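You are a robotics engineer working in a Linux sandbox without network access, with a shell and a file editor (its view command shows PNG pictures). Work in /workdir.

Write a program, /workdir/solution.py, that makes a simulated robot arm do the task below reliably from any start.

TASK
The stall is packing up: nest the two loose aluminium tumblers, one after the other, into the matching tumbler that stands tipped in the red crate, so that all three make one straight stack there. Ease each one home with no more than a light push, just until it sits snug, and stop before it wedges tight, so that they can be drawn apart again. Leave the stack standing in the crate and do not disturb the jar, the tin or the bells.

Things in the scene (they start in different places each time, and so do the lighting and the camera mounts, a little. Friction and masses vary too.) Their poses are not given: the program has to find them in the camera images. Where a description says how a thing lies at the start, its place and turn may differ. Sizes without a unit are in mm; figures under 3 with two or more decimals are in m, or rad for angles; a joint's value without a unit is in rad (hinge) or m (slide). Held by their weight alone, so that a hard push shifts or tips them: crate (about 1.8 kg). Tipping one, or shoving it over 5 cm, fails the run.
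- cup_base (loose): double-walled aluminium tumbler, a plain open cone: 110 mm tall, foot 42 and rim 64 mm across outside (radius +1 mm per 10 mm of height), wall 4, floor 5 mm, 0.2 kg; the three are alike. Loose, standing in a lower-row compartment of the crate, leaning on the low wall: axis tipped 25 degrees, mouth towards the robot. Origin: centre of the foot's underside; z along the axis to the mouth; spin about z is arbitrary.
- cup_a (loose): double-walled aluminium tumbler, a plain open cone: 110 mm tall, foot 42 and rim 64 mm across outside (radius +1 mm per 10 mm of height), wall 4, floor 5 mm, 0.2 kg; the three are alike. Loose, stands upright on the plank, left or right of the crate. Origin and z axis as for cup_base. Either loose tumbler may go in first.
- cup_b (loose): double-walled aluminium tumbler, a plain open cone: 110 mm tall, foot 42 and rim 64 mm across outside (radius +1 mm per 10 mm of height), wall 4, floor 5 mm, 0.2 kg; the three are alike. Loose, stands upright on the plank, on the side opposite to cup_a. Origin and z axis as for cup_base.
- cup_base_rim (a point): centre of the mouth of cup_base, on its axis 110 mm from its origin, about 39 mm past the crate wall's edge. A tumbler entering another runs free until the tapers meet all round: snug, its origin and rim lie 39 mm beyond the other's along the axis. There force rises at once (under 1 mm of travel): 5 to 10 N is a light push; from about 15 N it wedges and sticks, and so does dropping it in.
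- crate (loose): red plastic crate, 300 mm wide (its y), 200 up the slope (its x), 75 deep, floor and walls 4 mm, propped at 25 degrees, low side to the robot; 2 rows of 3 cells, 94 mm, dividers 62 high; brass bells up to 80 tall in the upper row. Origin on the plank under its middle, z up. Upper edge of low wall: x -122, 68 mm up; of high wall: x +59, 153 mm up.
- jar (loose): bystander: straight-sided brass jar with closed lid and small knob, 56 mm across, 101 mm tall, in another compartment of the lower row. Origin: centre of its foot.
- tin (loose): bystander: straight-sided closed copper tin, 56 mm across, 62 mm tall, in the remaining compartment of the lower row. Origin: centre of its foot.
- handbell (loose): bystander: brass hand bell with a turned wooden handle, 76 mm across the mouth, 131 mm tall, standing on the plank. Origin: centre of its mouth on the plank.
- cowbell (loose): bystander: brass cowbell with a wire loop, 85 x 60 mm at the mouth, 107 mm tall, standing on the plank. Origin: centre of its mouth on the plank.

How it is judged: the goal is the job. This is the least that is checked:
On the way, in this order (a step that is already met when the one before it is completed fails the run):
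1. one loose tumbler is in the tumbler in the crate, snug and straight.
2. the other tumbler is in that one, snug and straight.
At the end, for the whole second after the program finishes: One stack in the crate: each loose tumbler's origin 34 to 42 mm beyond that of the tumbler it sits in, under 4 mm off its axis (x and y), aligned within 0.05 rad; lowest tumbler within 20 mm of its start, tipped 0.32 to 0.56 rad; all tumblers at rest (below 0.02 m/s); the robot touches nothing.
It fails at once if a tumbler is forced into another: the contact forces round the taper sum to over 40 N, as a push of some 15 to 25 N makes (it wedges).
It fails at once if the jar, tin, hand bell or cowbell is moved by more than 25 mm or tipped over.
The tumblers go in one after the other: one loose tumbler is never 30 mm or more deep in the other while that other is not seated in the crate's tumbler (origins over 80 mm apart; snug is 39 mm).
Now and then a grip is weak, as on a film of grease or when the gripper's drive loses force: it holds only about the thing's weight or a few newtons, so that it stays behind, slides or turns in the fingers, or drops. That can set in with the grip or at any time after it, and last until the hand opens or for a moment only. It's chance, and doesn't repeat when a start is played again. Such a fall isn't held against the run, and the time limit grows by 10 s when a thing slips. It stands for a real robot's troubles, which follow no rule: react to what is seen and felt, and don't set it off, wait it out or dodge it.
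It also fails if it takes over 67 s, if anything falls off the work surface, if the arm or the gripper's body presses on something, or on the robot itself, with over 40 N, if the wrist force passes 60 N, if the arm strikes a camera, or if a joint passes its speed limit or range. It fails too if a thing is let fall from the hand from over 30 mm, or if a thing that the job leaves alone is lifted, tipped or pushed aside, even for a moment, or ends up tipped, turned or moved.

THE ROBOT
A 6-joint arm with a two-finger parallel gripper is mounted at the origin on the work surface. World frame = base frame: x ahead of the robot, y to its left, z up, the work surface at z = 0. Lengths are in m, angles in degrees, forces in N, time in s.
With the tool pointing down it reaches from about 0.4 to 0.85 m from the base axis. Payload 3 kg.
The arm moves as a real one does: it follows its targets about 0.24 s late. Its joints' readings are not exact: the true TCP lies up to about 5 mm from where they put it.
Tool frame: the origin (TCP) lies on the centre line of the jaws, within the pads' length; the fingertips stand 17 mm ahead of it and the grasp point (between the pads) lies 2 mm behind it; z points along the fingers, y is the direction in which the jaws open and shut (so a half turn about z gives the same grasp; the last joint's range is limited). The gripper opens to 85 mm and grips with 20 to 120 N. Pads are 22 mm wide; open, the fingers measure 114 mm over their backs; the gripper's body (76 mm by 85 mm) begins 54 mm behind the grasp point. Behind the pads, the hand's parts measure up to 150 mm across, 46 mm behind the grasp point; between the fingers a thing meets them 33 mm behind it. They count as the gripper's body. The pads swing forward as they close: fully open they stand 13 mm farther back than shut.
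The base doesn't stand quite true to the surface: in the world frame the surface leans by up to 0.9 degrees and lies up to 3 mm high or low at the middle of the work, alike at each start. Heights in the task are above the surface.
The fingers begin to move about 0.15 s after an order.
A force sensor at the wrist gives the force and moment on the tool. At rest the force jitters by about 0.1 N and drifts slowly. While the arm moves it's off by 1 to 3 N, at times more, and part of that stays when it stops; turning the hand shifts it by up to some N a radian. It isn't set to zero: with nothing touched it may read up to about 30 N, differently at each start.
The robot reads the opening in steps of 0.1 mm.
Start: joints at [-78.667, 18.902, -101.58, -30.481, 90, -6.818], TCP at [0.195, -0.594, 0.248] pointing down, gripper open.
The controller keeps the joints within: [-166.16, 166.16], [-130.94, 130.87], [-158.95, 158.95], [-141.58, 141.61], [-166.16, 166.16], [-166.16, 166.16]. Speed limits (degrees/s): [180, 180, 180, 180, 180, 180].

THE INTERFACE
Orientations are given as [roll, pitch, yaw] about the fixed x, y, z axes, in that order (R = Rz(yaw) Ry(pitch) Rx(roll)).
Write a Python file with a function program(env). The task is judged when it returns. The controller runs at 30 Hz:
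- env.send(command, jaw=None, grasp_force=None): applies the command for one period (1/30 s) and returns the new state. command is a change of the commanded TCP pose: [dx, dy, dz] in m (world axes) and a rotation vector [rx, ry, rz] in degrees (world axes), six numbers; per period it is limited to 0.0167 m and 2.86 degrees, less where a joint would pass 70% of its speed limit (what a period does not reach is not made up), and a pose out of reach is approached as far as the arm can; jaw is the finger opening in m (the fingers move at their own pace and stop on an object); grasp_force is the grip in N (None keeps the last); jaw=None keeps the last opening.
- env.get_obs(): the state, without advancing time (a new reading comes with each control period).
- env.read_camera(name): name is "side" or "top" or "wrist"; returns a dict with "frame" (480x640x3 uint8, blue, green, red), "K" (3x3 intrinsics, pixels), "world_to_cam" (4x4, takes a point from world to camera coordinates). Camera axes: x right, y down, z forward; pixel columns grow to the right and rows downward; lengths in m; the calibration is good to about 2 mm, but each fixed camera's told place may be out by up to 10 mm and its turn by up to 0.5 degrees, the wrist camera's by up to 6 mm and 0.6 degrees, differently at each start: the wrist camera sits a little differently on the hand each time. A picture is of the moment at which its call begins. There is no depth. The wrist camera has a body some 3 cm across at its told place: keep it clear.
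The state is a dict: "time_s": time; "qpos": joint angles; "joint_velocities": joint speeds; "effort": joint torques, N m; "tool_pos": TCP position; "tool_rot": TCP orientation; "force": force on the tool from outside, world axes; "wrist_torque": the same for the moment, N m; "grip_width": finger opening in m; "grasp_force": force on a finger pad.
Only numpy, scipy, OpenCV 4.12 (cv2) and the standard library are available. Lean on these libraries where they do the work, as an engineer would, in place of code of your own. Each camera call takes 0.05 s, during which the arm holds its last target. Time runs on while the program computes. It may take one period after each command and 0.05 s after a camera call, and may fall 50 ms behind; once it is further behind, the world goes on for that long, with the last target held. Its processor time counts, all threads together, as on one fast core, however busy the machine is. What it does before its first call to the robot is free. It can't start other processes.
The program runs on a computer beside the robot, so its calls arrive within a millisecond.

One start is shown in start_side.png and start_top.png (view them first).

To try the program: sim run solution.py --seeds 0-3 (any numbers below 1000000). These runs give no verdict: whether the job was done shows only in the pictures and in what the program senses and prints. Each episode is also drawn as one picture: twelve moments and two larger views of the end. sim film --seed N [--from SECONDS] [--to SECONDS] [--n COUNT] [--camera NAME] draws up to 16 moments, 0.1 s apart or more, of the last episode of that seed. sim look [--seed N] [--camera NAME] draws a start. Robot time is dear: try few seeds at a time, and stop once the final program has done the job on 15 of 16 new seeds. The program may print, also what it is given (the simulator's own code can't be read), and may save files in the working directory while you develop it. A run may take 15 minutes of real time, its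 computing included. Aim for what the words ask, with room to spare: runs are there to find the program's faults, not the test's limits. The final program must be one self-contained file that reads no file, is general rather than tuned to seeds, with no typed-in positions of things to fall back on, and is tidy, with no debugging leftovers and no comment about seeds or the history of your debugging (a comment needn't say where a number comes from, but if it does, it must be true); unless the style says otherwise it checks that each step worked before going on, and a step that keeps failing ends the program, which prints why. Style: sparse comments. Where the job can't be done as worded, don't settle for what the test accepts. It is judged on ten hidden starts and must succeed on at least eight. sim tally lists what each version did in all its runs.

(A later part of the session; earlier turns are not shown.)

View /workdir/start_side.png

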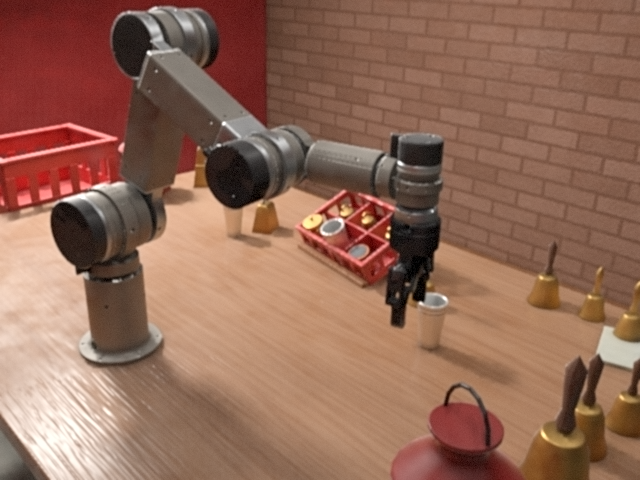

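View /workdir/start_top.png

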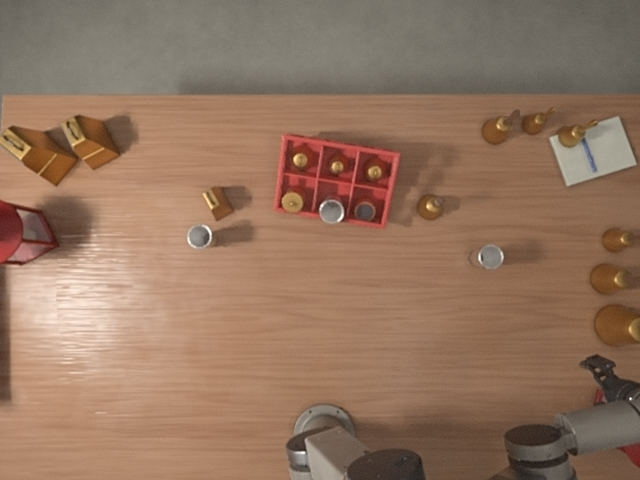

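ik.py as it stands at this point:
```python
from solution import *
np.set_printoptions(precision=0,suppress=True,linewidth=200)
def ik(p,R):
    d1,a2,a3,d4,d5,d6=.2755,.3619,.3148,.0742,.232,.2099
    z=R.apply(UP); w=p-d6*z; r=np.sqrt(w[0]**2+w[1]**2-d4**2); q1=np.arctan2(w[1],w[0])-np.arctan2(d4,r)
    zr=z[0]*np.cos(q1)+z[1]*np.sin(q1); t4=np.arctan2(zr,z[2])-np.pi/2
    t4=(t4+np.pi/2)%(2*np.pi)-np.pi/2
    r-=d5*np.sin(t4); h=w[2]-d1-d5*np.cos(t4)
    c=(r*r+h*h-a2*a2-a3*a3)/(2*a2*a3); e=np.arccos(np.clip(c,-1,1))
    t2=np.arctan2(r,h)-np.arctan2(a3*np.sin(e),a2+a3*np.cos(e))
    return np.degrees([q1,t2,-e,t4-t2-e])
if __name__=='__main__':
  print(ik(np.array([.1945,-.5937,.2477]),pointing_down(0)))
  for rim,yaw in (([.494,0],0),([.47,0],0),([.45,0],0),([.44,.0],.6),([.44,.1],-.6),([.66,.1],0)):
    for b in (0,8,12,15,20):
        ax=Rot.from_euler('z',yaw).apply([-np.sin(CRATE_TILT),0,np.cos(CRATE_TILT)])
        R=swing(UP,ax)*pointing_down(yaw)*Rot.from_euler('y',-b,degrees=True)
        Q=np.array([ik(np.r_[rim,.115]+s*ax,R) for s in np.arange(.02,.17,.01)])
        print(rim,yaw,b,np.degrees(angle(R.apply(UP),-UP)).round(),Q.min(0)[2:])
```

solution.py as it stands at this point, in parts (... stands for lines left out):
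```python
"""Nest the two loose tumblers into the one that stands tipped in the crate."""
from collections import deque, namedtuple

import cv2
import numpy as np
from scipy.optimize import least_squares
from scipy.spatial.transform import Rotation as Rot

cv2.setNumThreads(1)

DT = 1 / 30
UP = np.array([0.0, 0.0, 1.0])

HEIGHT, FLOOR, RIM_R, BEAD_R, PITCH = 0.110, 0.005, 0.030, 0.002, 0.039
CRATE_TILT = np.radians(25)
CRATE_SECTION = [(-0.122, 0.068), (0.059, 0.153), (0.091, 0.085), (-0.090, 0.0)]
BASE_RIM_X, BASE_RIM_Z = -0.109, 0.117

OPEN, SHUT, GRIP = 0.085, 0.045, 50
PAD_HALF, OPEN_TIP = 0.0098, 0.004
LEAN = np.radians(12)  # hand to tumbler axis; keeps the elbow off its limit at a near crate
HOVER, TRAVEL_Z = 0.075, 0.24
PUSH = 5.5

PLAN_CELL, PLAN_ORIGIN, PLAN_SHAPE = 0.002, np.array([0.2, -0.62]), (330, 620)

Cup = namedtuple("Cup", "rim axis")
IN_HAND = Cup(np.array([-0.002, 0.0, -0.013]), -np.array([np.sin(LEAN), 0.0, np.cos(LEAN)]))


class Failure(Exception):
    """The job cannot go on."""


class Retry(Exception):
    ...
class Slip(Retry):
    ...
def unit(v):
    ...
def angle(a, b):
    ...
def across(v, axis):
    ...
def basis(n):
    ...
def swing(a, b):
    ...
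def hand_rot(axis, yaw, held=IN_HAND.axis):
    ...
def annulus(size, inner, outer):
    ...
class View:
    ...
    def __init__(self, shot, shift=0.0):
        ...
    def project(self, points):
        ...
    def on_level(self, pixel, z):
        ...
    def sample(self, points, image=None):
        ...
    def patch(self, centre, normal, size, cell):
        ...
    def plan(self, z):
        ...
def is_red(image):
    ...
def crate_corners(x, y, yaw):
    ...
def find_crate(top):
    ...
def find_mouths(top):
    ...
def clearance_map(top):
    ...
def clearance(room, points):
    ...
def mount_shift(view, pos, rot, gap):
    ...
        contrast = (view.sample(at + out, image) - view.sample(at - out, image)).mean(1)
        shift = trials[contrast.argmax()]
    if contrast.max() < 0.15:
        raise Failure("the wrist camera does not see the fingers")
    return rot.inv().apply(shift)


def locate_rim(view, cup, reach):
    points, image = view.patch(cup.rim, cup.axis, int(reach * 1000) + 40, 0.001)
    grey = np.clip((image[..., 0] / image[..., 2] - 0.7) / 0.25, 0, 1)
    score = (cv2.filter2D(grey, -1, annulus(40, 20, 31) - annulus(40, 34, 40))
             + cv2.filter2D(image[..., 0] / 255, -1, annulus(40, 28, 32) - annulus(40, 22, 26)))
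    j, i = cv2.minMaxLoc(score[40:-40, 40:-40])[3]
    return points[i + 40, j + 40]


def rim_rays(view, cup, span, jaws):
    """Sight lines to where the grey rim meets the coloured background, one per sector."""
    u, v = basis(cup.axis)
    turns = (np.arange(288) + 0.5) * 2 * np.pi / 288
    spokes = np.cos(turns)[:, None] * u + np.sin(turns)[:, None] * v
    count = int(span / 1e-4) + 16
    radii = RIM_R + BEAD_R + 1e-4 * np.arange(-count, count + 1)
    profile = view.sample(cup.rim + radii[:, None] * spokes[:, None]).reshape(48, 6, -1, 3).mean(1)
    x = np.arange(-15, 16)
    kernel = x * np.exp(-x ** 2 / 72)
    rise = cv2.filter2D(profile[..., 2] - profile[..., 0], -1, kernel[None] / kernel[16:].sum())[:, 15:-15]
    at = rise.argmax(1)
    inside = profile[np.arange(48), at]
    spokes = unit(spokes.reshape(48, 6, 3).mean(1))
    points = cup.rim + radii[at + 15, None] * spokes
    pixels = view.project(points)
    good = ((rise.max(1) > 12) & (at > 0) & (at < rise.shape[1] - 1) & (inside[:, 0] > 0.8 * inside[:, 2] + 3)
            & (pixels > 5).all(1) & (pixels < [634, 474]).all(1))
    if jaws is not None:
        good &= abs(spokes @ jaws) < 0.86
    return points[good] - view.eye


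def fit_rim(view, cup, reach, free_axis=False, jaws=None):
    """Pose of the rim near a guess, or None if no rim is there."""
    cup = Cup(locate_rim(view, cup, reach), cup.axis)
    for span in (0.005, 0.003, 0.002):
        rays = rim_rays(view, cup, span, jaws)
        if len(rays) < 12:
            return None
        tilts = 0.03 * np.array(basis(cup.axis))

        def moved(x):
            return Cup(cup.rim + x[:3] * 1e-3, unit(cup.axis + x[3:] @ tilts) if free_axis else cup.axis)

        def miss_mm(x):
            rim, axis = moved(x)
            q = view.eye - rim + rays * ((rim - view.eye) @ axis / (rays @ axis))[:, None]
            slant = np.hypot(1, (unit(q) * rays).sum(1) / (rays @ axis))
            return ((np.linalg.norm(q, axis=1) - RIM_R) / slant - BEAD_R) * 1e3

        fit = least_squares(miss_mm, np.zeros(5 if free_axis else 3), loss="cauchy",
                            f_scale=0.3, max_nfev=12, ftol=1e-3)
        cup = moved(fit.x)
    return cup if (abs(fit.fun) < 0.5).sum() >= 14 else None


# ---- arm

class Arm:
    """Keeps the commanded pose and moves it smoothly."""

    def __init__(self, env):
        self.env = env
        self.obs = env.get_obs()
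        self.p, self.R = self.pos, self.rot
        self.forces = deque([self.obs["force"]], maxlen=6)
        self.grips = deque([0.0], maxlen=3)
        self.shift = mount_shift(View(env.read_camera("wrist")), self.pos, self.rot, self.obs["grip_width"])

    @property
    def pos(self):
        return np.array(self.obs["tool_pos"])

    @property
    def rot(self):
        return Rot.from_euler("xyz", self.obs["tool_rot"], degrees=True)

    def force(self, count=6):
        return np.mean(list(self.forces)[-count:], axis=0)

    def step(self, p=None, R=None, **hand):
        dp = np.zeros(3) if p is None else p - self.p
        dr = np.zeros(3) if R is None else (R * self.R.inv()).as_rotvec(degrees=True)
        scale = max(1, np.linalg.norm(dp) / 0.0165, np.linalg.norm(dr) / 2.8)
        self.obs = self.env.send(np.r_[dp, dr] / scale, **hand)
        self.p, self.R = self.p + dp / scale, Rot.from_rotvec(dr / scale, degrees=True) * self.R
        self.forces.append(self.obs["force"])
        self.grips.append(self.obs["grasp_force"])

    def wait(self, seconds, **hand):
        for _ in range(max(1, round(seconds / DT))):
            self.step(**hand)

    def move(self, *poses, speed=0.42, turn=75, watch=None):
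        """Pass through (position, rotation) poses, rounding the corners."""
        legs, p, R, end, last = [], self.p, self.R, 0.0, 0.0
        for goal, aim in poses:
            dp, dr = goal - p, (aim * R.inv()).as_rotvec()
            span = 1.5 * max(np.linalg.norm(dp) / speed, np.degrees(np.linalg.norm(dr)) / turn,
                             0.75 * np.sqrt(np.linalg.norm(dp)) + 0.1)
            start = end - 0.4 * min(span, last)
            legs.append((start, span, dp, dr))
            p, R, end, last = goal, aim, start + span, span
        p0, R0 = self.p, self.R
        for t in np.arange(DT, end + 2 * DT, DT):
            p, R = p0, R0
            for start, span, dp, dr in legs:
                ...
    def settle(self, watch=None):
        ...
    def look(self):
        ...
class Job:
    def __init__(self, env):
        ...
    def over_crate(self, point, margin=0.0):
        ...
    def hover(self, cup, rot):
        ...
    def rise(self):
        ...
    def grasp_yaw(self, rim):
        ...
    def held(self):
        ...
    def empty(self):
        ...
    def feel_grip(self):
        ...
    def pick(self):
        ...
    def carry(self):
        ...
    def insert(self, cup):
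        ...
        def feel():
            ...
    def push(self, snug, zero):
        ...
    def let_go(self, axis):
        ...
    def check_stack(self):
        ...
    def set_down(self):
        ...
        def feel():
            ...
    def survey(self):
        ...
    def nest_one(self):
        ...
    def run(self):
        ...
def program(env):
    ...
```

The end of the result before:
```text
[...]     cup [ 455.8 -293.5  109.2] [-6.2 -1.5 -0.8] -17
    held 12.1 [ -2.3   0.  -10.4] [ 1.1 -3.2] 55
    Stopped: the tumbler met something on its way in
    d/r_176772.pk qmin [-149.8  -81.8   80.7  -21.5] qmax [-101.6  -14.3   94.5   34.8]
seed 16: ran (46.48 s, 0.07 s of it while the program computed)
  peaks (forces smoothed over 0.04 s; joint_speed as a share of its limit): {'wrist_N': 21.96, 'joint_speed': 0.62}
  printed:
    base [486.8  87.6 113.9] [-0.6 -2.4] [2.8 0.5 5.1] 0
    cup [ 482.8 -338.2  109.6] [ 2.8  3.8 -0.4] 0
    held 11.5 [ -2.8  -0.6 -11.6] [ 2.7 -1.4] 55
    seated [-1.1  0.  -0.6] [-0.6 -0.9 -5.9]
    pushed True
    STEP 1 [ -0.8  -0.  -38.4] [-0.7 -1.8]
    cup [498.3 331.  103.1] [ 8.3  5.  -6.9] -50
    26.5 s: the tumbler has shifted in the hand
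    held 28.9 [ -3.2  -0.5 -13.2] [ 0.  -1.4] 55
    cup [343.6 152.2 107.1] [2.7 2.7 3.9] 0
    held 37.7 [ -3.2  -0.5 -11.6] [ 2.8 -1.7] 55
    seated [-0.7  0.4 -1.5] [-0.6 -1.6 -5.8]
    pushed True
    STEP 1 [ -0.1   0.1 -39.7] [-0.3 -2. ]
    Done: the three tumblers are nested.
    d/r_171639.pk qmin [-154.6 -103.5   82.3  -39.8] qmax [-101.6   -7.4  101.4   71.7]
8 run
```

```bash
cd /workdir; python3 -c "
import cv2,numpy as np,pickle,glob
np.set_printoptions(precision=1,suppress=True)
I=[]
for f in ('171548','176772'):
 D=pickle.load(open(f'd/r_{f}.pk','rb'));print(f);I+=[D['S'][i][2]['frame'] for i in (2,4)]
 for l in D['log'][-100::4]:
  print(round(l['time_s'],2),l['tool_pos']*1e3,l['force'],l['wrist_torque']*100,round(l['grip_width']*1e3,1),round(l['grasp_force'],1))
D=pickle.load(open(f'd/r_171639.pk','rb'));I+=[D['S'][i][2]['frame'] for i in (7,8)]
cv2.imwrite('m.png',np.vstack([np.hstack(I[i:i+3]) for i in range(0,6,3)]))
"
```

View /workdir/m.png

```text
171548
8.69 [ 488.2 -241.2  245.4] [ 2.8  8.1 -4.2] [-46.5  -0.3   6.9] 61.4 54.7
8.82 [ 494.9 -193.   246.7] [ 4.4  8.3 -4.5] [-42.9  -3.8   6.3] 61.4 54.7
8.96 [ 502.  -140.5  247.2] [ 2.4  5.1 -4.5] [-42.4  -2.    7.2] 61.4 54.7
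9.09 [508.9 -87.1 247.3] [ 4.4  7.4 -4.6] [-38.5  -4.4   6.6] 61.4 54.7
9.22 [513.5 -36.  246.2] [ 3.1  7.9 -4.4] [-37.7  -7.5   4.6] 61.4 54.7
9.36 [516.6   9.2 247. ] [ 2.6  9.2 -5.6] [-33.6  -6.2   6. ] 61.4 54.7
9.49 [519.3  44.5 246.3] [ 3.7 10.3 -3.1] [-32.4  11.1   3.5] 61.4 54.8
9.62 [524.8  67.4 242.2] [ 4.7  9.4 -2.9] [-33.9   3.4   3.2] 61.4 54.8
9.76 [527.6  78.8 233. ] [ 4.6  8.1 -4.1] [-37.6  13.2  -0.1] 61.4 54.8
9.89 [528.9  82.7 223.9] [ 3.4  7.7 -4.8] [-39.2  25.7  -4.1] 61.4 54.8
10.03 [527.5  84.  219.6] [ 3.3  8.3 -4. ] [-40.1  39.2  -7. ] 61.4 54.8
10.16 [526.2  84.4 218.7] [ 3.5  8.7 -4.5] [-41.8  41.8 -10.5] 61.4 54.8
10.29 [525.6  85.7 218.4] [ 3.9  8.3 -5.2] [-44.9  42.4 -11.1] 61.4 54.8
10.43 [525.1  87.4 218.3] [ 3.4  8.4 -4.3] [-41.   42.7 -11.7] 61.4 54.8
10.56 [524.8  88.5 218.2] [ 3.6  8.3 -4.1] [-40.7  41.5 -10.1] 61.4 54.8
10.69 [524.7  89.  218. ] [ 3.9  8.3 -3.9] [-41.   40.6  -9.4] 61.4 54.8
10.82 [524.6  89.5 216.7] [ 4.   8.3 -3.9] [-39.7  42.8 -11.1] 61.4 54.8
10.96 [524.2  90.  214.9] [ 3.1  8.4 -4.1] [-38.2  43.8 -10.4] 61.4 54.8
11.09 [524.   90.2 214.1] [ 3.6  8.4 -4.2] [-40.   44.5 -10.7] 61.4 54.8
11.22 [523.9  90.3 213.9] [ 3.3  8.1 -4.3] [-39.5  46.1  -9. ] 61.4 54.8
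11.36 [523.9  90.3 213.9] [ 3.2  8.2 -4.5] [-39.1  45.3 -11.7] 61.4 54.8
11.54 [523.9  90.4 213.8] [ 3.4  8.  -4.3] [-39.7  45.4 -14. ] 61.4 54.8
11.68 [524.5  91.5 213.2] [ 3.4  8.5 -3.8] [-46.2  46.5 -13.6] 61.4 54.8
11.81 [526.4  93.7 210.9] [ 3.3  8.7 -4.2] [-42.3  47.6 -11.8] 61.4 54.8
11.94 [529.4  93.4 206.1] [ 3.2  9.  -3.5] [-45.9  47.3 -12.4] 61.4 54.8
176772
10.66 [506.6 195.6 236.2] [-3.1  0.2  1.3] [  9.5 -25.4  -2.3] 61.4 54.7
10.79 [508.4 201.6 224.5] [-2.6 -1.1  1.4] [ 13.8 -13.6  -1.4] 61.4 54.6
10.93 [507.8 203.7 217.1] [-2.6 -1.5  0.8] [16.4 -0.1 -0.9] 61.4 54.6
11.06 [506.5 204.1 214.9] [-3.5 -0.9  1. ] [17.9  5.3 -0.2] 61.4 54.7
11.19 [505.6 204.7 214.4] [-2.9 -1.3  2. ] [17.3  6.5 -2.2] 61.4 54.7
11.32 [504.7 206.4 214. ] [-2.9 -1.8  1.6] [19.8  7.8 -0.9] 61.4 54.7
11.46 [504.1 207.7 213.8] [-2.7 -2.2  1.4] [18.1  8.8 -1.3] 61.4 54.7
11.59 [503.8 208.3 213.8] [-2.7 -1.7  1.6] [18.3  8.1 -1.7] 61.4 54.7
11.72 [503.6 208.6 213.6] [-2.7 -2.1  1.5] [16.5  8.4 -2.8] 61.4 54.7
11.86 [503.4 209.  213. ] [-2.7 -1.8  1.5] [18.9 11.  -2.4] 61.4 54.7
11.99 [503.2 209.2 212.5] [-3.1 -2.   1.6] [19.5  9.6 -0.2] 61.4 54.7
12.12 [503.2 209.3 212.3] [-2.9 -2.   1.5] [19.4  8.3 -2. ] 61.4 54.7
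12.31 [503.2 209.4 212.2] [-3.1 -2.   1.9] [18.4  8.5 -1.2] 61.4 54.7
12.44 [503.6 210.5 211. ] [-2.8 -1.4  1.9] [14.4  8.  -0.3] 61.4 54.7
12.57 [505.  211.7 207.6] [-3.5 -1.4  2.4] [15.1 12.2 -1.8] 61.4 54.7
12.71 [507.7 211.  201.9] [-2.2 -1.4  1.2] [16.3 13.1  0.2] 61.4 54.7
12.84 [511.9 208.8 193.6] [-3.2 -1.4  0.8] [13.4 10.2 -0. ] 61.4 55.4
12.97 [515.7 205.5 182.6] [-2.7 -2.   0.9] [ 9.7 13.9 -1.5] 61.4 55.4
13.11 [518.4 202.7 172. ] [-4.3 -2.5  0.3] [ 2.5 19.5 -3.7] 61.4 55.4
13.24 [522.3 201.6 167. ] [-2.9 -2.6  1.8] [ 0.1 21.9 -4.5] 61.4 55.4
13.38 [524.5 201.2 164.9] [-3.7 -2.3  1.5] [ 0.4 22.6 -4.7] 61.4 55.4
13.51 [526.1 200.9 162.9] [-3.6 -1.5  1.1] [-2.3 22.  -5.3] 61.4 55.4
13.64 [527.8 200.4 159.7] [-3.4 -2.   1.9] [-0.2 21.8 -4.7] 61.4 55.4
13.78 [529.8 199.7 155.6] [-3.7 -2.2  1.5] [ 0.6 26.4 -6.9] 61.4 55.4
13.91 [531.7 199.  151.4] [-4.7 -1.6  2.9] [ -7.3  35.8 -10.1] 61.4 55.5
```

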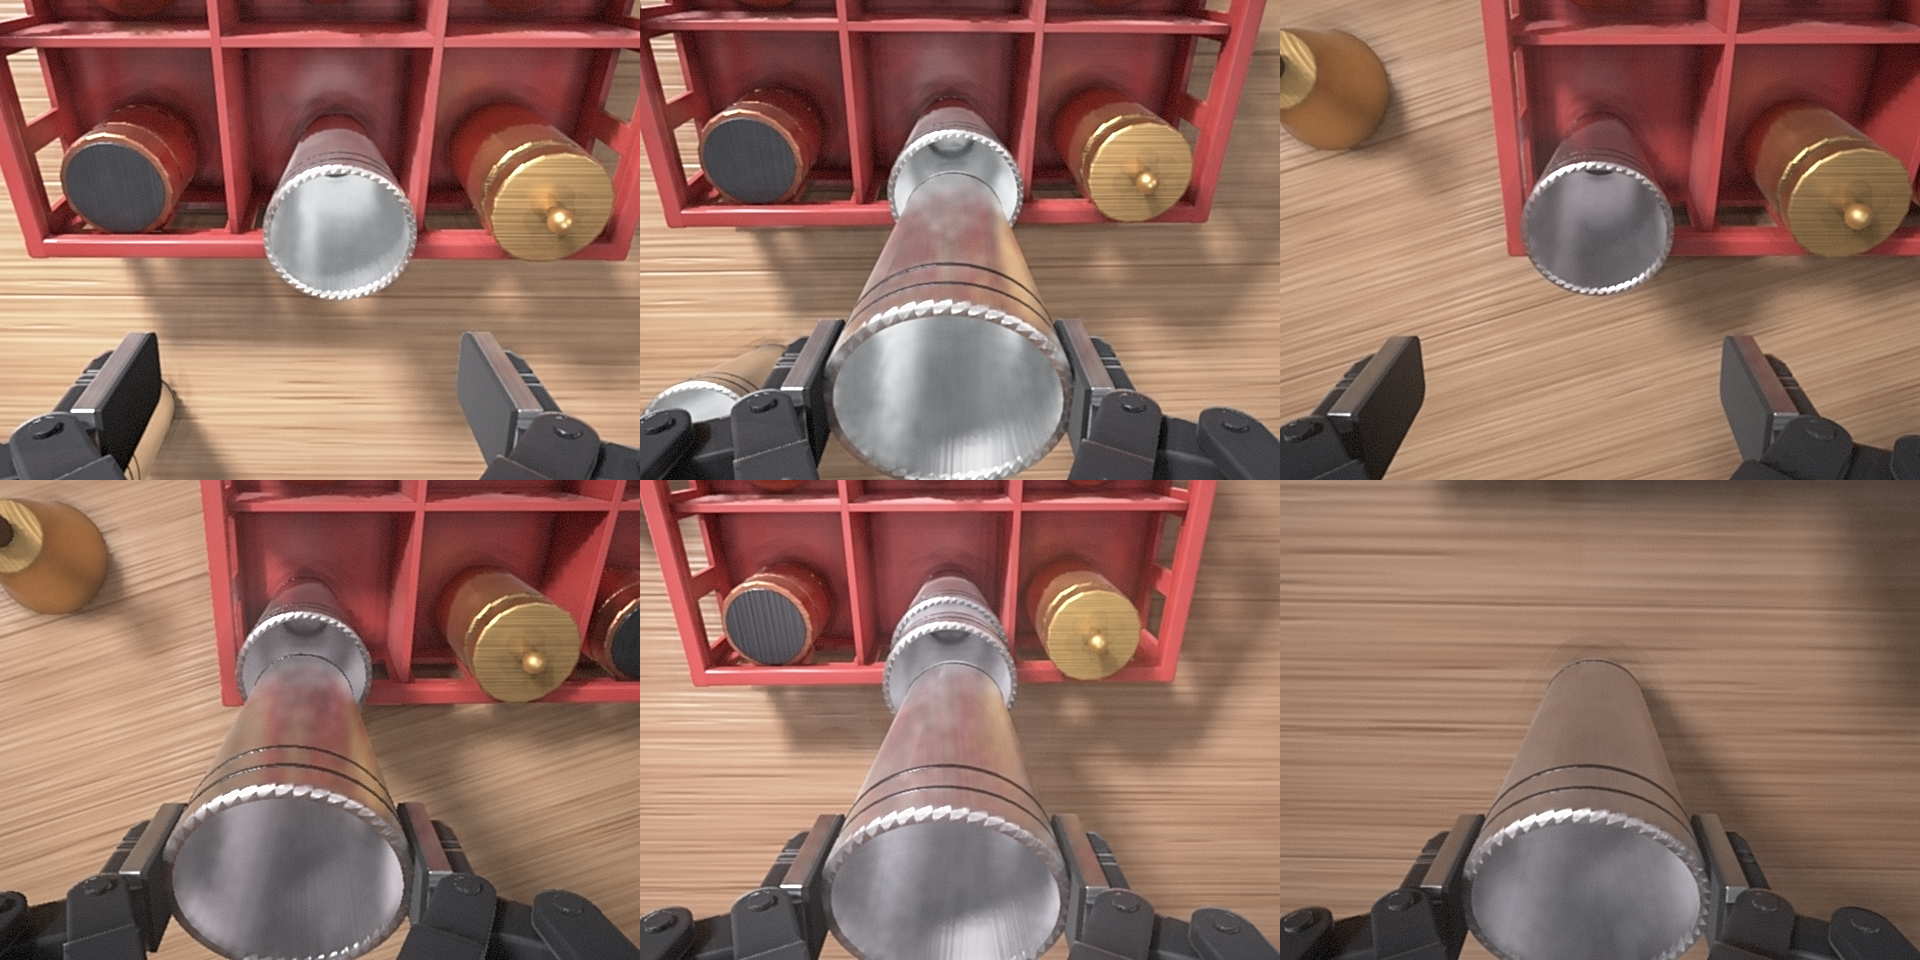

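```bash
cd /workdir; cat > t7.py <<'E'
from solution import *
import pickle,sys,glob
np.set_printoptions(precision=1,suppress=True,linewidth=200)
for f in ('171548','176772'):
 D=pickle.load(open(f'd/r_{f}.pk','rb'));print(f)
 for l in D['log'][-7:]: print(round(l['time_s'],2),l['tool_pos']*1e3,l['force'],l['wrist_torque']*100)
def pr(o): return o['tool_pos'],Rot.from_euler('xyz',o['tool_rot'],degrees=True)
I=[]
for fn in ('172901','176905','175273'):
    D=pickle.load(open(f'd/r_{fn}.pk','rb'))
    n,o,c=D['S'][1]; sh=mount_shift(View(c),*pr(o),o['grip_width'])
    for n,o,c in D['S']:
        if n!='wrist' or o['grip_width']>.07: continue
        p,R=pr(o); v=View(c,R.apply(sh)); g=Cup(p+R.apply(IN_HAND.rim),R.apply(IN_HAND.axis))
        cup=fit_rim(v,g,.025,True)
        e=unit(across(v.eye-cup.rim,cup.axis));w=np.cross(cup.axis,e)
        t=np.radians(np.arange(-80,81,.5))[None,:,None];h=np.arange(0,.125,.00025)[:,None,None]
        im=v.sample(cup.rim-h*cup.axis+(.032-.1*h)*(np.cos(t)*e+np.sin(t)*w));I.append(im.astype(np.uint8))
        pf=im[:,110:210,1].mean(1);print([(round(i*.25,2)) for i in range(12,490) if pf[i]==pf[i-10:i+10].min() and pf[i]<.92*np.median(pf[i-10:i+10])])
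cv2.imwrite('m.png',np.hstack(I[:6]))
E
python3 t7.py
```

View /workdir/m.png

```text
171548
11.84 [527.   93.8 209.9] [ 2.5  7.8 -4.2] [-43.4  48.2 -13.1]
11.88 [527.7  93.8 208.8] [ 3.4  8.6 -4.5] [-42.2  50.4 -12.8]
11.91 [528.5  93.7 207.6] [ 3.4  9.4 -4.4] [-45.8  50.4 -11.9]
11.94 [529.4  93.4 206.1] [ 3.2  9.  -3.5] [-45.9  47.3 -12.4]
11.97 [530.2  93.1 204.2] [ 3.9  8.2 -3.9] [-46.8  48.1 -15. ]
12.01 [530.9  92.6 202.1] [ 4.3  7.5 -3.8] [-47.3  50.7 -13.2]
12.04 [531.7  92.4 199.9] [-5.4  9.7 12.4] [ 43.  107.1  24.4]
176772
13.81 [530.3 199.5 154.5] [-3.4 -2.5  2. ] [ 3.4 27.2 -7.3]
13.84 [530.7 199.4 153.4] [-3.8 -2.1  1.6] [ 0.8 27.2 -4.4]
13.88 [531.2 199.2 152.4] [-3.7 -1.7  1.4] [ 4.1 26.6 -5.8]
13.91 [531.7 199.  151.4] [-4.7 -1.6  2.9] [ -7.3  35.8 -10.1]
13.94 [532.1 198.8 150.5] [-5.8 -2.2  4.7] [-32.   51.1 -18.4]
13.97 [532.6 198.6 149.8] [-7.5 -3.8  6.7] [-62.8  69.9 -30.2]
14.01 [533.  198.4 149.1] [-8.6 -4.1  8.9] [-88.4  88.7 -40.6]
[7.5, 14.25, 64.25]
[10.0, 20.0, 105.75]
[9.75, 19.75, 106.25]
[9.5, 20.25, 109.5]
[10.0, 20.0, 109.5]
[9.75, 20.5, 114.25]
[10.0, 20.25, 109.5]
[9.5, 20.25, 111.75]
```

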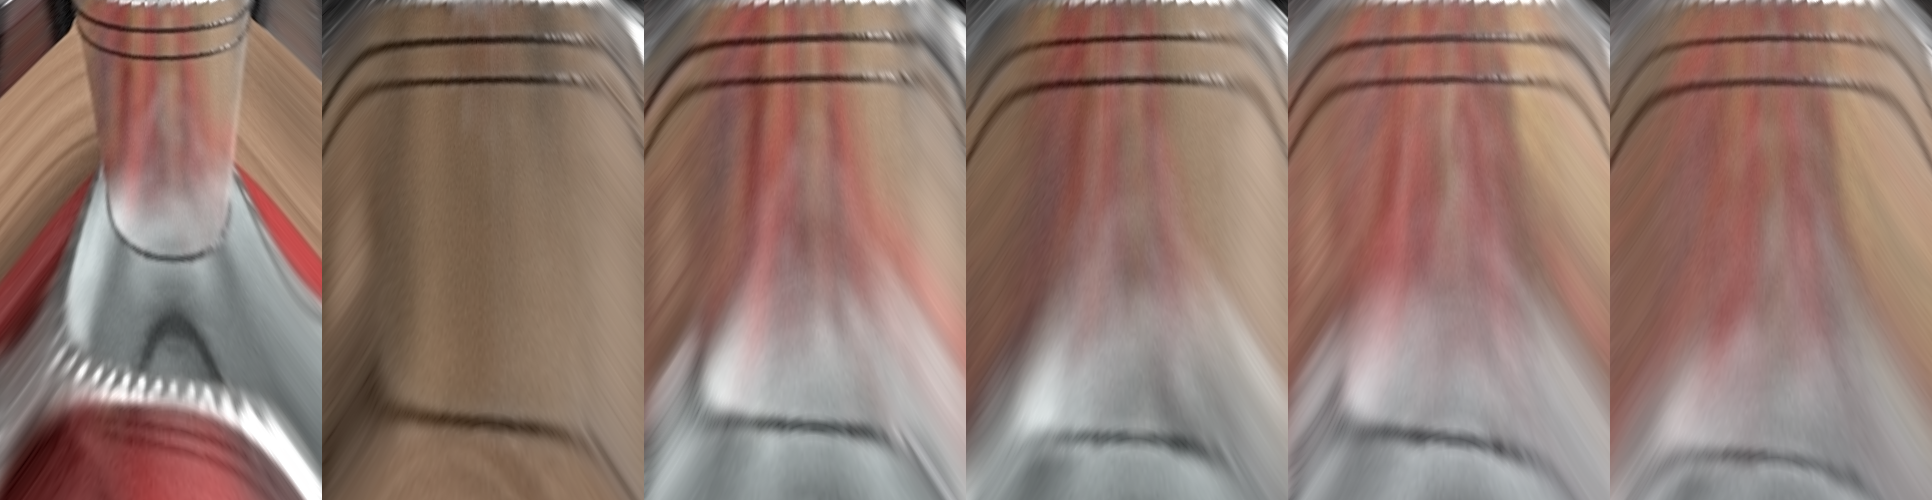

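```bash
cd /workdir; python3 - <<'E'
s=open('solution.py').read()
a=s.index('def locate_rim'); b=s.index('# ---- arm')
s=s[:a]+'''def locate_rim(view, cup, reach):
    points, image = view.patch(cup.rim, cup.axis, int(reach * 1000) + 40, 0.001)
    grey = np.clip((image[..., 0] / image[..., 2] - 0.7) / 0.25, 0, 1)
    score = (cv2.filter2D(grey, -1, annulus(40, 20, 31) - annulus(40, 34, 40))
             + cv2.filter2D(image[..., 0] / 255, -1, annulus(40, 28, 32) - annulus(40, 22, 26)))
    j, i = cv2.minMaxLoc(score[40:-40, 40:-40])[3]
    return Cup(points[i + 40, j + 40], cup.axis)


def spokes_of(view, cup, ring, count):
    """Radial unit vectors over the part of a ring that faces the camera."""
    near = unit(across(view.eye - cup.rim, cup.axis))
    turns = np.radians(ring.start + (ring.stop - ring.start) * (np.arange(count) + 0.5) / count)[:, None]
    return np.cos(turns) * near + np.sin(turns) * np.cross(cup.axis, near)


def locate_axis(view, cup, ring, reach):
    """Turn the axis about the rim until a deep ring lies on a dark line."""
    grey = np.log(cv2.GaussianBlur(view.frame[..., 1].astype(np.float32), (0, 0), 0.8) + 10)
    lines = np.minimum(cv2.morphologyEx(grey, cv2.MORPH_BLACKHAT, np.ones((7, 7), np.uint8)), 0.2)
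    count = int(reach / 0.0005)
    centres = view.patch(cup.rim - ring.depth * cup.axis, cup.axis, count, 0.0005)[0].reshape(-1, 1, 3)
    score = np.concatenate([view.sample(part + ring.radius * spokes_of(view, cup, ring, 16), lines).mean(1)
                            for part in np.array_split(centres, 2)])
    return Cup(cup.rim, unit(cup.rim - centres[score.argmax(), 0]))


def trace(view, cup, ring, span):
    """Sight lines to the ring as it shows near its expected place, one per sector."""
    sectors = round((ring.stop - ring.start) / 7.5)
    spokes = spokes_of(view, cup, ring, 6 * sectors)
    count = int(span / 1e-4) + 15
    radii = ring.radius + ring.bead + 1e-4 * np.arange(-count, count + 1)
    centre = cup.rim - ring.depth * cup.axis
    profile = view.sample(centre + radii[:, None] * spokes[:, None]).reshape(sectors, 6, -1, 3).mean(1)
    x = np.arange(-15, 16)[None]
    if ring.bead:  # the grey rim against a coloured background
        kernel = x * np.exp(-x ** 2 / 72)
        strength = cv2.filter2D(profile[..., 2] - profile[..., 0], -1, kernel / kernel[:, 16:].sum()) / 12
        strength *= np.roll(profile[..., 0] > 0.8 * profile[..., 2] + 3, 15, axis=1)
    else:
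        kernel = np.exp(-x ** 2 / 32)
        strength = cv2.filter2D(np.log(profile[..., 1] + 10), -1, 1 / 31 - kernel / kernel.sum()) / 0.01
    strength = strength[:, 15:-15]
    at = strength.argmax(1)
    points = centre + radii[at + 15, None] * unit(spokes.reshape(sectors, 6, 3).mean(1))
    pixels = view.project(points)
    good = ((strength.max(1) > 1) & (at > 0) & (at < strength.shape[1] - 1)
            & (pixels > 5).all(1) & (pixels < [634, 474]).all(1))
    return points[good] - view.eye


def fit_cup(view, cup, rings, spans, free_axis):
    """Fit a tumbler's pose to its rings; None if too little of them is found."""
    for span in spans:
        traced = [trace(view, cup, ring, span) for ring in rings]
        rays = np.vstack(traced)
        if len(rays) < 12:
            return None
        depth, radius, bead = np.repeat([ring[:3] for ring in rings], [len(t) for t in traced], axis=0).T
        tilts = 0.01 * np.array(basis(cup.axis))

        def moved(x):
            return Cup(cup.rim + x[:3] * 1e-3, unit(cup.axis + x[3:] @ tilts) if free_axis else cup.axis)

        def miss_mm(x):
            rim, axis = moved(x)
            offset = view.eye - rim + depth[:, None] * axis
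            q = offset - rays * (offset @ axis / (rays @ axis))[:, None]
            slant = np.hypot(1, (unit(q) * rays).sum(1) / (rays @ axis))
            return ((np.linalg.norm(q, axis=1) - radius) / slant - bead) * 1e3

        fit = least_squares(miss_mm, np.zeros(5 if free_axis else 3), loss="cauchy",
                            f_scale=0.25, max_nfev=12, ftol=1e-3)
        cup = moved(fit.x)
    close = abs(fit.fun) < 0.5
    fit_cup.q = close.sum(), close[depth == depth.max()].sum(), np.median(abs(fit.fun))  #D
    fit_cup.rays = rays  #D
    deepest = depth == max(ring.depth for ring in rings)
    return cup if close.sum() >= 20 and close[deepest].sum() >= 7 else None


def see_mouth(view, guess, reach):
    """A tumbler's rim, its axis taken as known."""
    return fit_cup(view, locate_rim(view, guess, reach), [RIM], (0.005, 0.003, 0.002), False)


def see_inside(view, guess, reach):
    """A tumbler's rim, with the axis from the edge of its floor where that shows."""
    cup = see_mouth(view, guess, reach)
    if cup is None:
        return None
    return fit_cup(view, locate_axis(view, cup, FLOOR, 0.012), [RIM, FLOOR], (0.002, 0.0015), True) or cup


def see_held(view, guess):
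    """A tumbler in the hand, from the near side of its rim, its grooves and its foot."""
    cup = locate_axis(view, locate_rim(view, guess, 0.025), FOOT, 0.04)
    return fit_cup(view, cup, NEAR_AND_FAR_RIM + GROOVES + [FOOT], (0.003, 0.002, 0.0015), True)


'''+s[b:]
s=s.replace("HEIGHT, FLOOR, RIM_R, BEAD_R, PITCH = 0.110, 0.005, 0.030, 0.002, 0.039\n",'''# A tumbler's pose is the centre of its rim bead and its axis, foot to mouth.
Cup = namedtuple("Cup", "rim axis")
HEIGHT, PITCH = 0.108, 0.039

# Circles on a tumbler; start and stop are degrees from the side that faces the camera.
Ring = namedtuple("Ring", "depth radius bead start stop")
RIM = Ring(0.0, 0.030, 0.002, 0, 360)
NEAR_AND_FAR_RIM = [RIM._replace(start=-52.5, stop=52.5), RIM._replace(start=112.5, stop=247.5)]
GROOVES = [Ring(0.010, 0.0308, 0.0, -60, 60), Ring(0.020, 0.0298, 0.0, -60, 60)]
FOOT = Ring(HEIGHT, 0.021, 0.0, -60, 60)
FLOOR = Ring(0.103, 0.0175, 0.0, 112.5, 247.5)

''').replace('Cup = namedtuple("Cup", "rim axis")\nIN_HAND','IN_HAND')
open('solution.py','w').write(s)
E
cat > t8.py <<'E'
from solution import *
import solution as S
import pickle,sys,glob,time
np.set_printoptions(precision=1,suppress=True,linewidth=200)
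def pr(o): return o['tool_pos'],Rot.from_euler('xyz',o['tool_rot'],degrees=True)
D=pickle.load(open(glob.glob('d/b_*')[0],'rb')); n,o,c=D['S'][0]; p,R=pr(o); v=View(c)
cup=see_mouth(v,Cup(p+R.apply([.05,0,.107]),R.apply(-UP)),.03)
for r in (.016,.0165,.017,.0175,.018):
    F=Ring(.103,r,0,0,360);k=fit_cup(v,locate_axis(v,cup,F,.012),[RIM,F],(.002,.0015),True);print(r,fit_cup.q,k and R.inv().apply(k.axis)*57)
for fn in sorted(glob.glob('d/r_*')):
    D=pickle.load(open(fn,'rb'))
    n,o,c=D['S'][1]; sh=mount_shift(View(c),*pr(o),o['grip_width'])
    for n,o,c in D['S']:
        if n!='wrist' or o['grip_width']>.07: continue
        p,R=pr(o); v=View(c,R.apply(sh)); g=Cup(p+R.apply(IN_HAND.rim),R.apply(IN_HAND.axis))
        t=time.time();cup=see_held(v,g);t=time.time()-t
        print(fn,round(o['time_s']),cup and (R.inv().apply(cup.rim-p)*1e3,swing(IN_HAND.axis,-UP).apply(R.inv().apply(cup.axis))[:2]*57),np.array(fit_cup.q)*[1,1,10],round(t,2))
E
python3 t8.py | sed 's/array//g;s/np.int64//g;s/np.float64//g'
```

```text
0.016 ((71), (23), (0.13740966199199367)) [ -0.4   0.3 -57. ]
0.0165 ((85), (37), (0.09704612311420563)) [ -0.7   0.1 -57. ]
0.017 ((84), (36), (0.10487059634117128)) [ -1.  -0. -57.]
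0.0175 ((68), (20), (0.1257115869720427)) [ -1.1  -0.3 -57. ]
0.018 ((66), (18), (0.10689650906817649)) [ -1.2  -0.7 -57. ]
d/r_168472.pk 10 (([ -0.8,  -0. , -12.2]), ([ 9.1, -0.8])) [53.  14.   1.6] 0.12
d/r_168472.pk 12 (([ -0.8,  -0.1, -12.2]), ([ 8.5, -0.6])) [49.  16.   1.2] 0.1
d/r_168472.pk 22 (([ -1.8,  -0.1, -14. ]), ([ 1.2, -0.6])) [62.  15.   1.6] 0.1
d/r_168472.pk 38 (([  1.3,  -0.8, -19. ]), ([-9.4, -0.7])) [28. 11.  2.] 0.11
d/r_170932.pk 11 (([  1.9,  -2.3, -13.6]), ([ -4.7, -10.8])) [31.   8.   2.2] 0.14
d/r_170932.pk 13 (([ 0.3, -0.6, -9. ]), ([ 7.5, -4.9])) [58.  16.   1.1] 0.1
d/r_170932.pk 22 (([ -1.6,  -0.4, -13.4]), ([ 1.3, -0.4])) [64.  14.   1.4] 0.1
d/r_170932.pk 37 (([ -1.6,  -0.6, -14.3]), ([ 1., -1.])) [64. 14.  1.] 0.1
d/r_171548.pk 11 (([ -1.7,  -0.1, -12.5]), ([ 1.5, -0.5])) [59.  14.   1.2] 0.11
d/r_171639.pk 12 (([ -1.7,  -0.4, -13. ]), ([ 1.3, -0.7])) [62. 14.  1.] 0.11
d/r_171639.pk 27 (([ -2.3,  -0.4, -14. ]), ([ 0.5, -1.1])) [59.  14.   1.2] 0.1
d/r_171639.pk 29 (([ -2.3,  -0.3, -14.2]), ([-0.3, -0.9])) [60.  16.   1.4] 0.11
d/r_171639.pk 38 (([ 19.9,   0.2, -64.4]), ([-1.1, -0.3])) [32. 14.  2.] 0.15
d/r_172653.pk 11 (([ -1.5,  -0.1, -13.5]), ([ 5.4, -1. ])) [60.  11.   1.7] 0.1
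d/r_172653.pk 25 (([-5.8,  0.1,  3.6]), ([-13.3,  -1.2])) [33.  11.   1.8] 0.1
d/r_172901.pk 11 (([ -1.4,  -0.4, -12.8]), ([ 1.2, -0.3])) [58.  13.   1.6] 0.1
d/r_172901.pk 13 (([ -1.3,  -0.2, -13.3]), ([ 0.6, -0.1])) [67.  15.   1.3] 0.1
d/r_172901.pk 22 (([ -2. ,  -0.4, -13.9]), ([ 1.1, -0.9])) [60.  13.   1.6] 0.1
d/r_172901.pk 36 (([-4.9,  0.6, -4. ]), ([-12.6,   0. ])) [29.  11.   1.7] 0.11
d/r_174560.pk 11 (([ -1.5,  -0.5, -12.4]), ([ 1.5, -0.9])) [61.  13.   1.2] 0.1
d/r_174560.pk 24 (([ -2.4,  -0.5, -14.1]), ([ 0.9, -0.2])) [60. 13.  1.] 0.1
d/r_174720.pk 11 (([ -2.1,  -0.3, -12.4]), ([ 1.2, -0.4])) [63. 14.  1.] 0.1
d/r_174720.pk 24 (([ -2.7,  -0.3, -13.9]), ([ 1., -1.])) [64. 14.  1.] 0.1
d/r_175273.pk 12 (([ -2.1,  -0.2, -13.3]), ([ 1. , -0.7])) [64. 14.  1.] 0.1
d/r_175273.pk 26 None [25.   6.   1.7] 0.11
d/r_176772.pk 12 (([ -1.2,  -0.4, -12.8]), ([ 1.4, -0.8])) [62.  12.   1.2] 0.1
d/r_176905.pk 10 (([ -2.4,  -0.3, -13.2]), ([ 0.5, -0.6])) [64.  14.   1.3] 0.1
d/r_176905.pk 25 (([-6.6,  0.7, -0.3]), ([-13.6,   0.2])) [27.  11.   1.5] 0.11
d/r_177028.pk 11 (([ -2. ,  -0.2, -12.9]), ([ 1. , -0.6])) [62.  14.   1.3] 0.09
d/r_177028.pk 24 (([-1.3, -0.5, -9.7]), ([ 0.6, -5.9])) [62.  15.   1.5] 0.1
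d/r_177028.pk 31 (([ -1.4,  -0.1, -12.9]), ([-0.2, -0.7])) [61.  15.   1.3] 0.09
d/r_177028.pk 40 None [30.   6.   1.9] 0.1
```

```bash
cd /workdir; python3 - <<'E'
s=open('solution.py').read()
def R(a,b):
    global s
    assert a in s,a
    s=s.replace(a,b)
R("0.103, 0.0175","0.103, 0.0168")
R('''def locate_axis(view, cup, ring, reach):
    """Turn the axis about the rim until a deep ring lies on a dark line."""''','''def likely_axes(view, cup, ring, reach):
    """Poses about the given rim that lay a deep ring on a dark line, best first."""''')
a=s.index("    count = int(reach / 0.0005)"); b=s.index("def trace")
s=s[:a]+'''    centres = view.patch(cup.rim - ring.depth * cup.axis, cup.axis, int(reach / 0.0006), 0.0006)[0]
    arcs = centres.reshape(-1, 1, 3) + ring.radius * spokes_of(view, cup, ring, 16)
    score = view.sample(arcs, lines).mean(1).reshape(centres.shape[:2])
    for _ in range(5):
        j, i = cv2.minMaxLoc(score)[3]
        yield Cup(cup.rim, unit(cup.rim - centres[i, j]))
        cv2.circle(score, (j, i), 10, 0, -1)


'''+s[b:]
R("def fit_cup(view, cup, rings, spans, free_axis):","def fit_cup(view, cup, rings, spans, free_axis, needed):")
R("close.sum() >= 20","close.sum() >= needed")
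R("0.002), False)","0.002), False, 20)")
R("    return fit_cup(view, locate_axis(view, cup, FLOOR, 0.012), [RIM, FLOOR], (0.002, 0.0015), True) or cup",
"""    turned = next(likely_axes(view, cup, FLOOR, 0.012))
    return fit_cup(view, turned, [RIM, FLOOR], (0.002, 0.0015), True, 30) or cup""")
a=s.index("    cup = locate_axis(view, locate_rim"); b=s.index("# ---- arm")
s=s[:a]+'''    for start in chain([guess], likely_axes(view, locate_rim(view, guess, 0.025), FOOT, 0.04)):
        cup = fit_cup(view, start, NEAR_AND_FAR_RIM + GROOVES + [FOOT], (0.003, 0.002, 0.0015), True, 43)
        if cup:
            return cup
    return None


'''+s[b:]
R("from collections import deque, namedtuple\n","from collections import deque, namedtuple\nfrom itertools import chain\n")
open('solution.py','w').write(s)
E
sed -i '/^D=pickle/,/F=Ring/d' t8.py; python3 t8.py | sed 's/array//g;s/np.int64//g;s/np.float64//g'; cat > t9.py <<'E'
from ik import *
for rim,yaw in (([.47,0],0),([.45,0],0),([.44,.0],.6)):
    ax=Rot.from_euler('z',yaw).apply([-np.sin(CRATE_TILT),0,np.cos(CRATE_TILT)]);R=hand_rot(ax,yaw);dn=unit(across(-UP,ax))
    for d,s in ((.075,0),(.11,0),(.14,0),(.14,.015),(.18,.015),(.14,.025)): print(rim,d,s,ik(np.r_[rim,.115]+d*ax+s*dn,R))
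for r in (.33,.35,.38): print(r,[ik(np.array([r,0,z]),hand_rot(UP,0)) for z in (.09,.18,.25)])
E
python3 t9.py
```

```text
d/r_168472.pk 10 (([ -0.8,  -0. , -12.1]), ([ 9.1, -0.8])) [53.  14.   1.8] 0.23
d/r_168472.pk 12 (([ -0.8,  -0.1, -12.2]), ([ 8.5, -0.6])) [49.  16.   1.1] 0.13
d/r_168472.pk 22 (([ -1.8,  -0.1, -14. ]), ([ 1.1, -0.5])) [61.  15.   1.5] 0.06
d/r_168472.pk 38 (([ -1.2,  -0.2, -13.7]), ([ 1.2, -0.9])) [61.  15.   1.7] 0.06
d/r_170932.pk 11 None [24.   8.   3.7] 0.31
d/r_170932.pk 13 (([ 0.3, -0.5, -9. ]), ([ 7.5, -4.9])) [59.  16.   1.2] 0.13
d/r_170932.pk 22 (([ -1.6,  -0.4, -13.4]), ([ 1.3, -0.4])) [64.  14.   1.5] 0.06
d/r_170932.pk 37 (([ -1.6,  -0.5, -14.3]), ([ 1., -1.])) [64. 14.  1.] 0.06
d/r_171548.pk 11 (([ -1.7,  -0.1, -12.4]), ([ 1.5, -0.4])) [60.  15.   1.3] 0.06
d/r_171639.pk 12 (([ -1.7,  -0.4, -13. ]), ([ 1.3, -0.8])) [62. 14.  1.] 0.06
d/r_171639.pk 27 (([ -2.2,  -0.4, -14.1]), ([ 0.5, -1.1])) [61.  15.   1.2] 0.06
d/r_171639.pk 29 (([ -2.3,  -0.3, -14.2]), ([-0.3, -0.9])) [60.  16.   1.6] 0.06
d/r_171639.pk 38 (([ -2. ,  -0.4, -13.1]), ([ 1.4, -1.2])) [61.  14.   1.1] 0.05
d/r_172653.pk 11 (([ -1.5,  -0.1, -13.5]), ([ 5.5, -1. ])) [62.  12.   1.7] 0.14
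d/r_172653.pk 25 (([ -2.2,  -0.2, -13.2]), ([ 1. , -1.2])) [67. 13.  1.] 0.07
d/r_172901.pk 11 (([ -1.4,  -0.4, -12.8]), ([ 1.2, -0.3])) [60.  15.   1.6] 0.08
d/r_172901.pk 13 (([ -1.3,  -0.2, -13.3]), ([ 0.6, -0.1])) [67.  15.   1.4] 0.07
d/r_172901.pk 22 (([ -2. ,  -0.4, -13.9]), ([ 1.1, -0.9])) [59.  13.   1.4] 0.08
d/r_172901.pk 36 (([ -2.1,  -0.3, -13.3]), ([ 1.2, -0.6])) [60.  11.   1.3] 0.07
d/r_174560.pk 11 (([ -1.5,  -0.5, -12.4]), ([ 1.5, -0.9])) [61.  13.   1.5] 0.07
d/r_174560.pk 24 (([ -2.4,  -0.5, -14.2]), ([ 0.9, -0.2])) [61.  13.   1.1] 0.06
d/r_174720.pk 11 (([ -2.1,  -0.3, -12.4]), ([ 1.2, -0.4])) [63. 14.  1.] 0.06
d/r_174720.pk 24 (([ -2.7,  -0.3, -13.9]), ([ 1., -1.])) [64. 14.  1.] 0.07
d/r_175273.pk 12 (([ -2.1,  -0.2, -13.3]), ([ 1. , -0.7])) [64.  14.   0.9] 0.06
d/r_175273.pk 26 (([ -2.6,  -0.2, -13.3]), ([ 0.9, -1. ])) [60.  11.   1.5] 0.07
d/r_176772.pk 12 (([ -1.2,  -0.4, -12.8]), ([ 1.5, -0.9])) [61.  12.   1.3] 0.06
d/r_176905.pk 10 (([ -2.4,  -0.3, -13.2]), ([ 0.5, -0.6])) [64.  14.   1.2] 0.06
d/r_176905.pk 25 (([ -2.5,  -0.4, -13.7]), ([ 0.4, -1.4])) [65.  14.   1.6] 0.06
d/r_177028.pk 11 (([ -2. ,  -0.2, -12.9]), ([ 1. , -0.6])) [62.  14.   1.6] 0.06
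d/r_177028.pk 24 (([-1.3, -0.5, -9.8]), ([ 0.6, -5.9])) [61.  15.   1.5] 0.14
d/r_177028.pk 31 (([ -1.4,  -0.1, -12.9]), ([-0.2, -0.7])) [60.  15.   1.3] 0.06
d/r_177028.pk 40 (([ -2.2,  -0.2, -13.5]), ([ 0.8, -1. ])) [59. 14.  1.] 0.06
[0.47, 0] 0.075 0 [ -11.    9. -152.  -84.]
[0.47, 0] 0.11 0 [ -11.   -3. -152.  -71.]
[0.47, 0] 0.14 0 [ -12.  -13. -151.  -60.]
[0.47, 0] 0.14 0.015 [ -12.  -15. -153.  -61.]
[0.47, 0] 0.18 0.015 [ -13.  -27. -150.  -46.]
[0.47, 0] 0.14 0.025 [ -13.  -16. -155.  -62.]
[0.45, 0] 0.075 0 [ -12.    6. -156.  -85.]
[0.45, 0] 0.11 0 [ -12.   -7. -155.  -71.]
[0.45, 0] 0.14 0 [ -12.  -18. -153.  -58.]
[0.45, 0] 0.14 0.015 [ -13.  -20. -156.  -59.]
[0.45, 0] 0.18 0.015 [ -14.  -33. -152.  -42.]
[0.45, 0] 0.14 0.025 [ -13.  -21. -158.  -59.]
[0.44, 0.0] 0.075 0 [ -18.    0. -154.  -72.]
[0.44, 0.0] 0.11 0 [ -20.  -12. -152.  -58.]
[0.44, 0.0] 0.14 0 [ -22.  -20. -149.  -46.]
[0.44, 0.0] 0.14 0.015 [ -24.  -22. -151.  -46.]
[0.44, 0.0] 0.18 0.015 [ -26.  -31. -147.  -32.]
[0.44, 0.0] 0.14 0.025 [ -25.  -23. -152.  -46.]
0.33 [array([ -11.,    4., -155.,  -57.]), array([ -11.,  -19., -145.,  -24.]), array([ -11.,  -26., -134.,   -6.])]
0.35 [array([ -11.,    7., -151.,  -56.]), array([ -11.,  -14., -142.,  -26.]), array([ -11.,  -22., -132.,   -8.])]
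0.38 [array([ -10.,   10., -146.,  -55.]), array([ -10.,   -8., -138.,  -28.]), array([ -10.,  -16., -129.,  -11.])]
```

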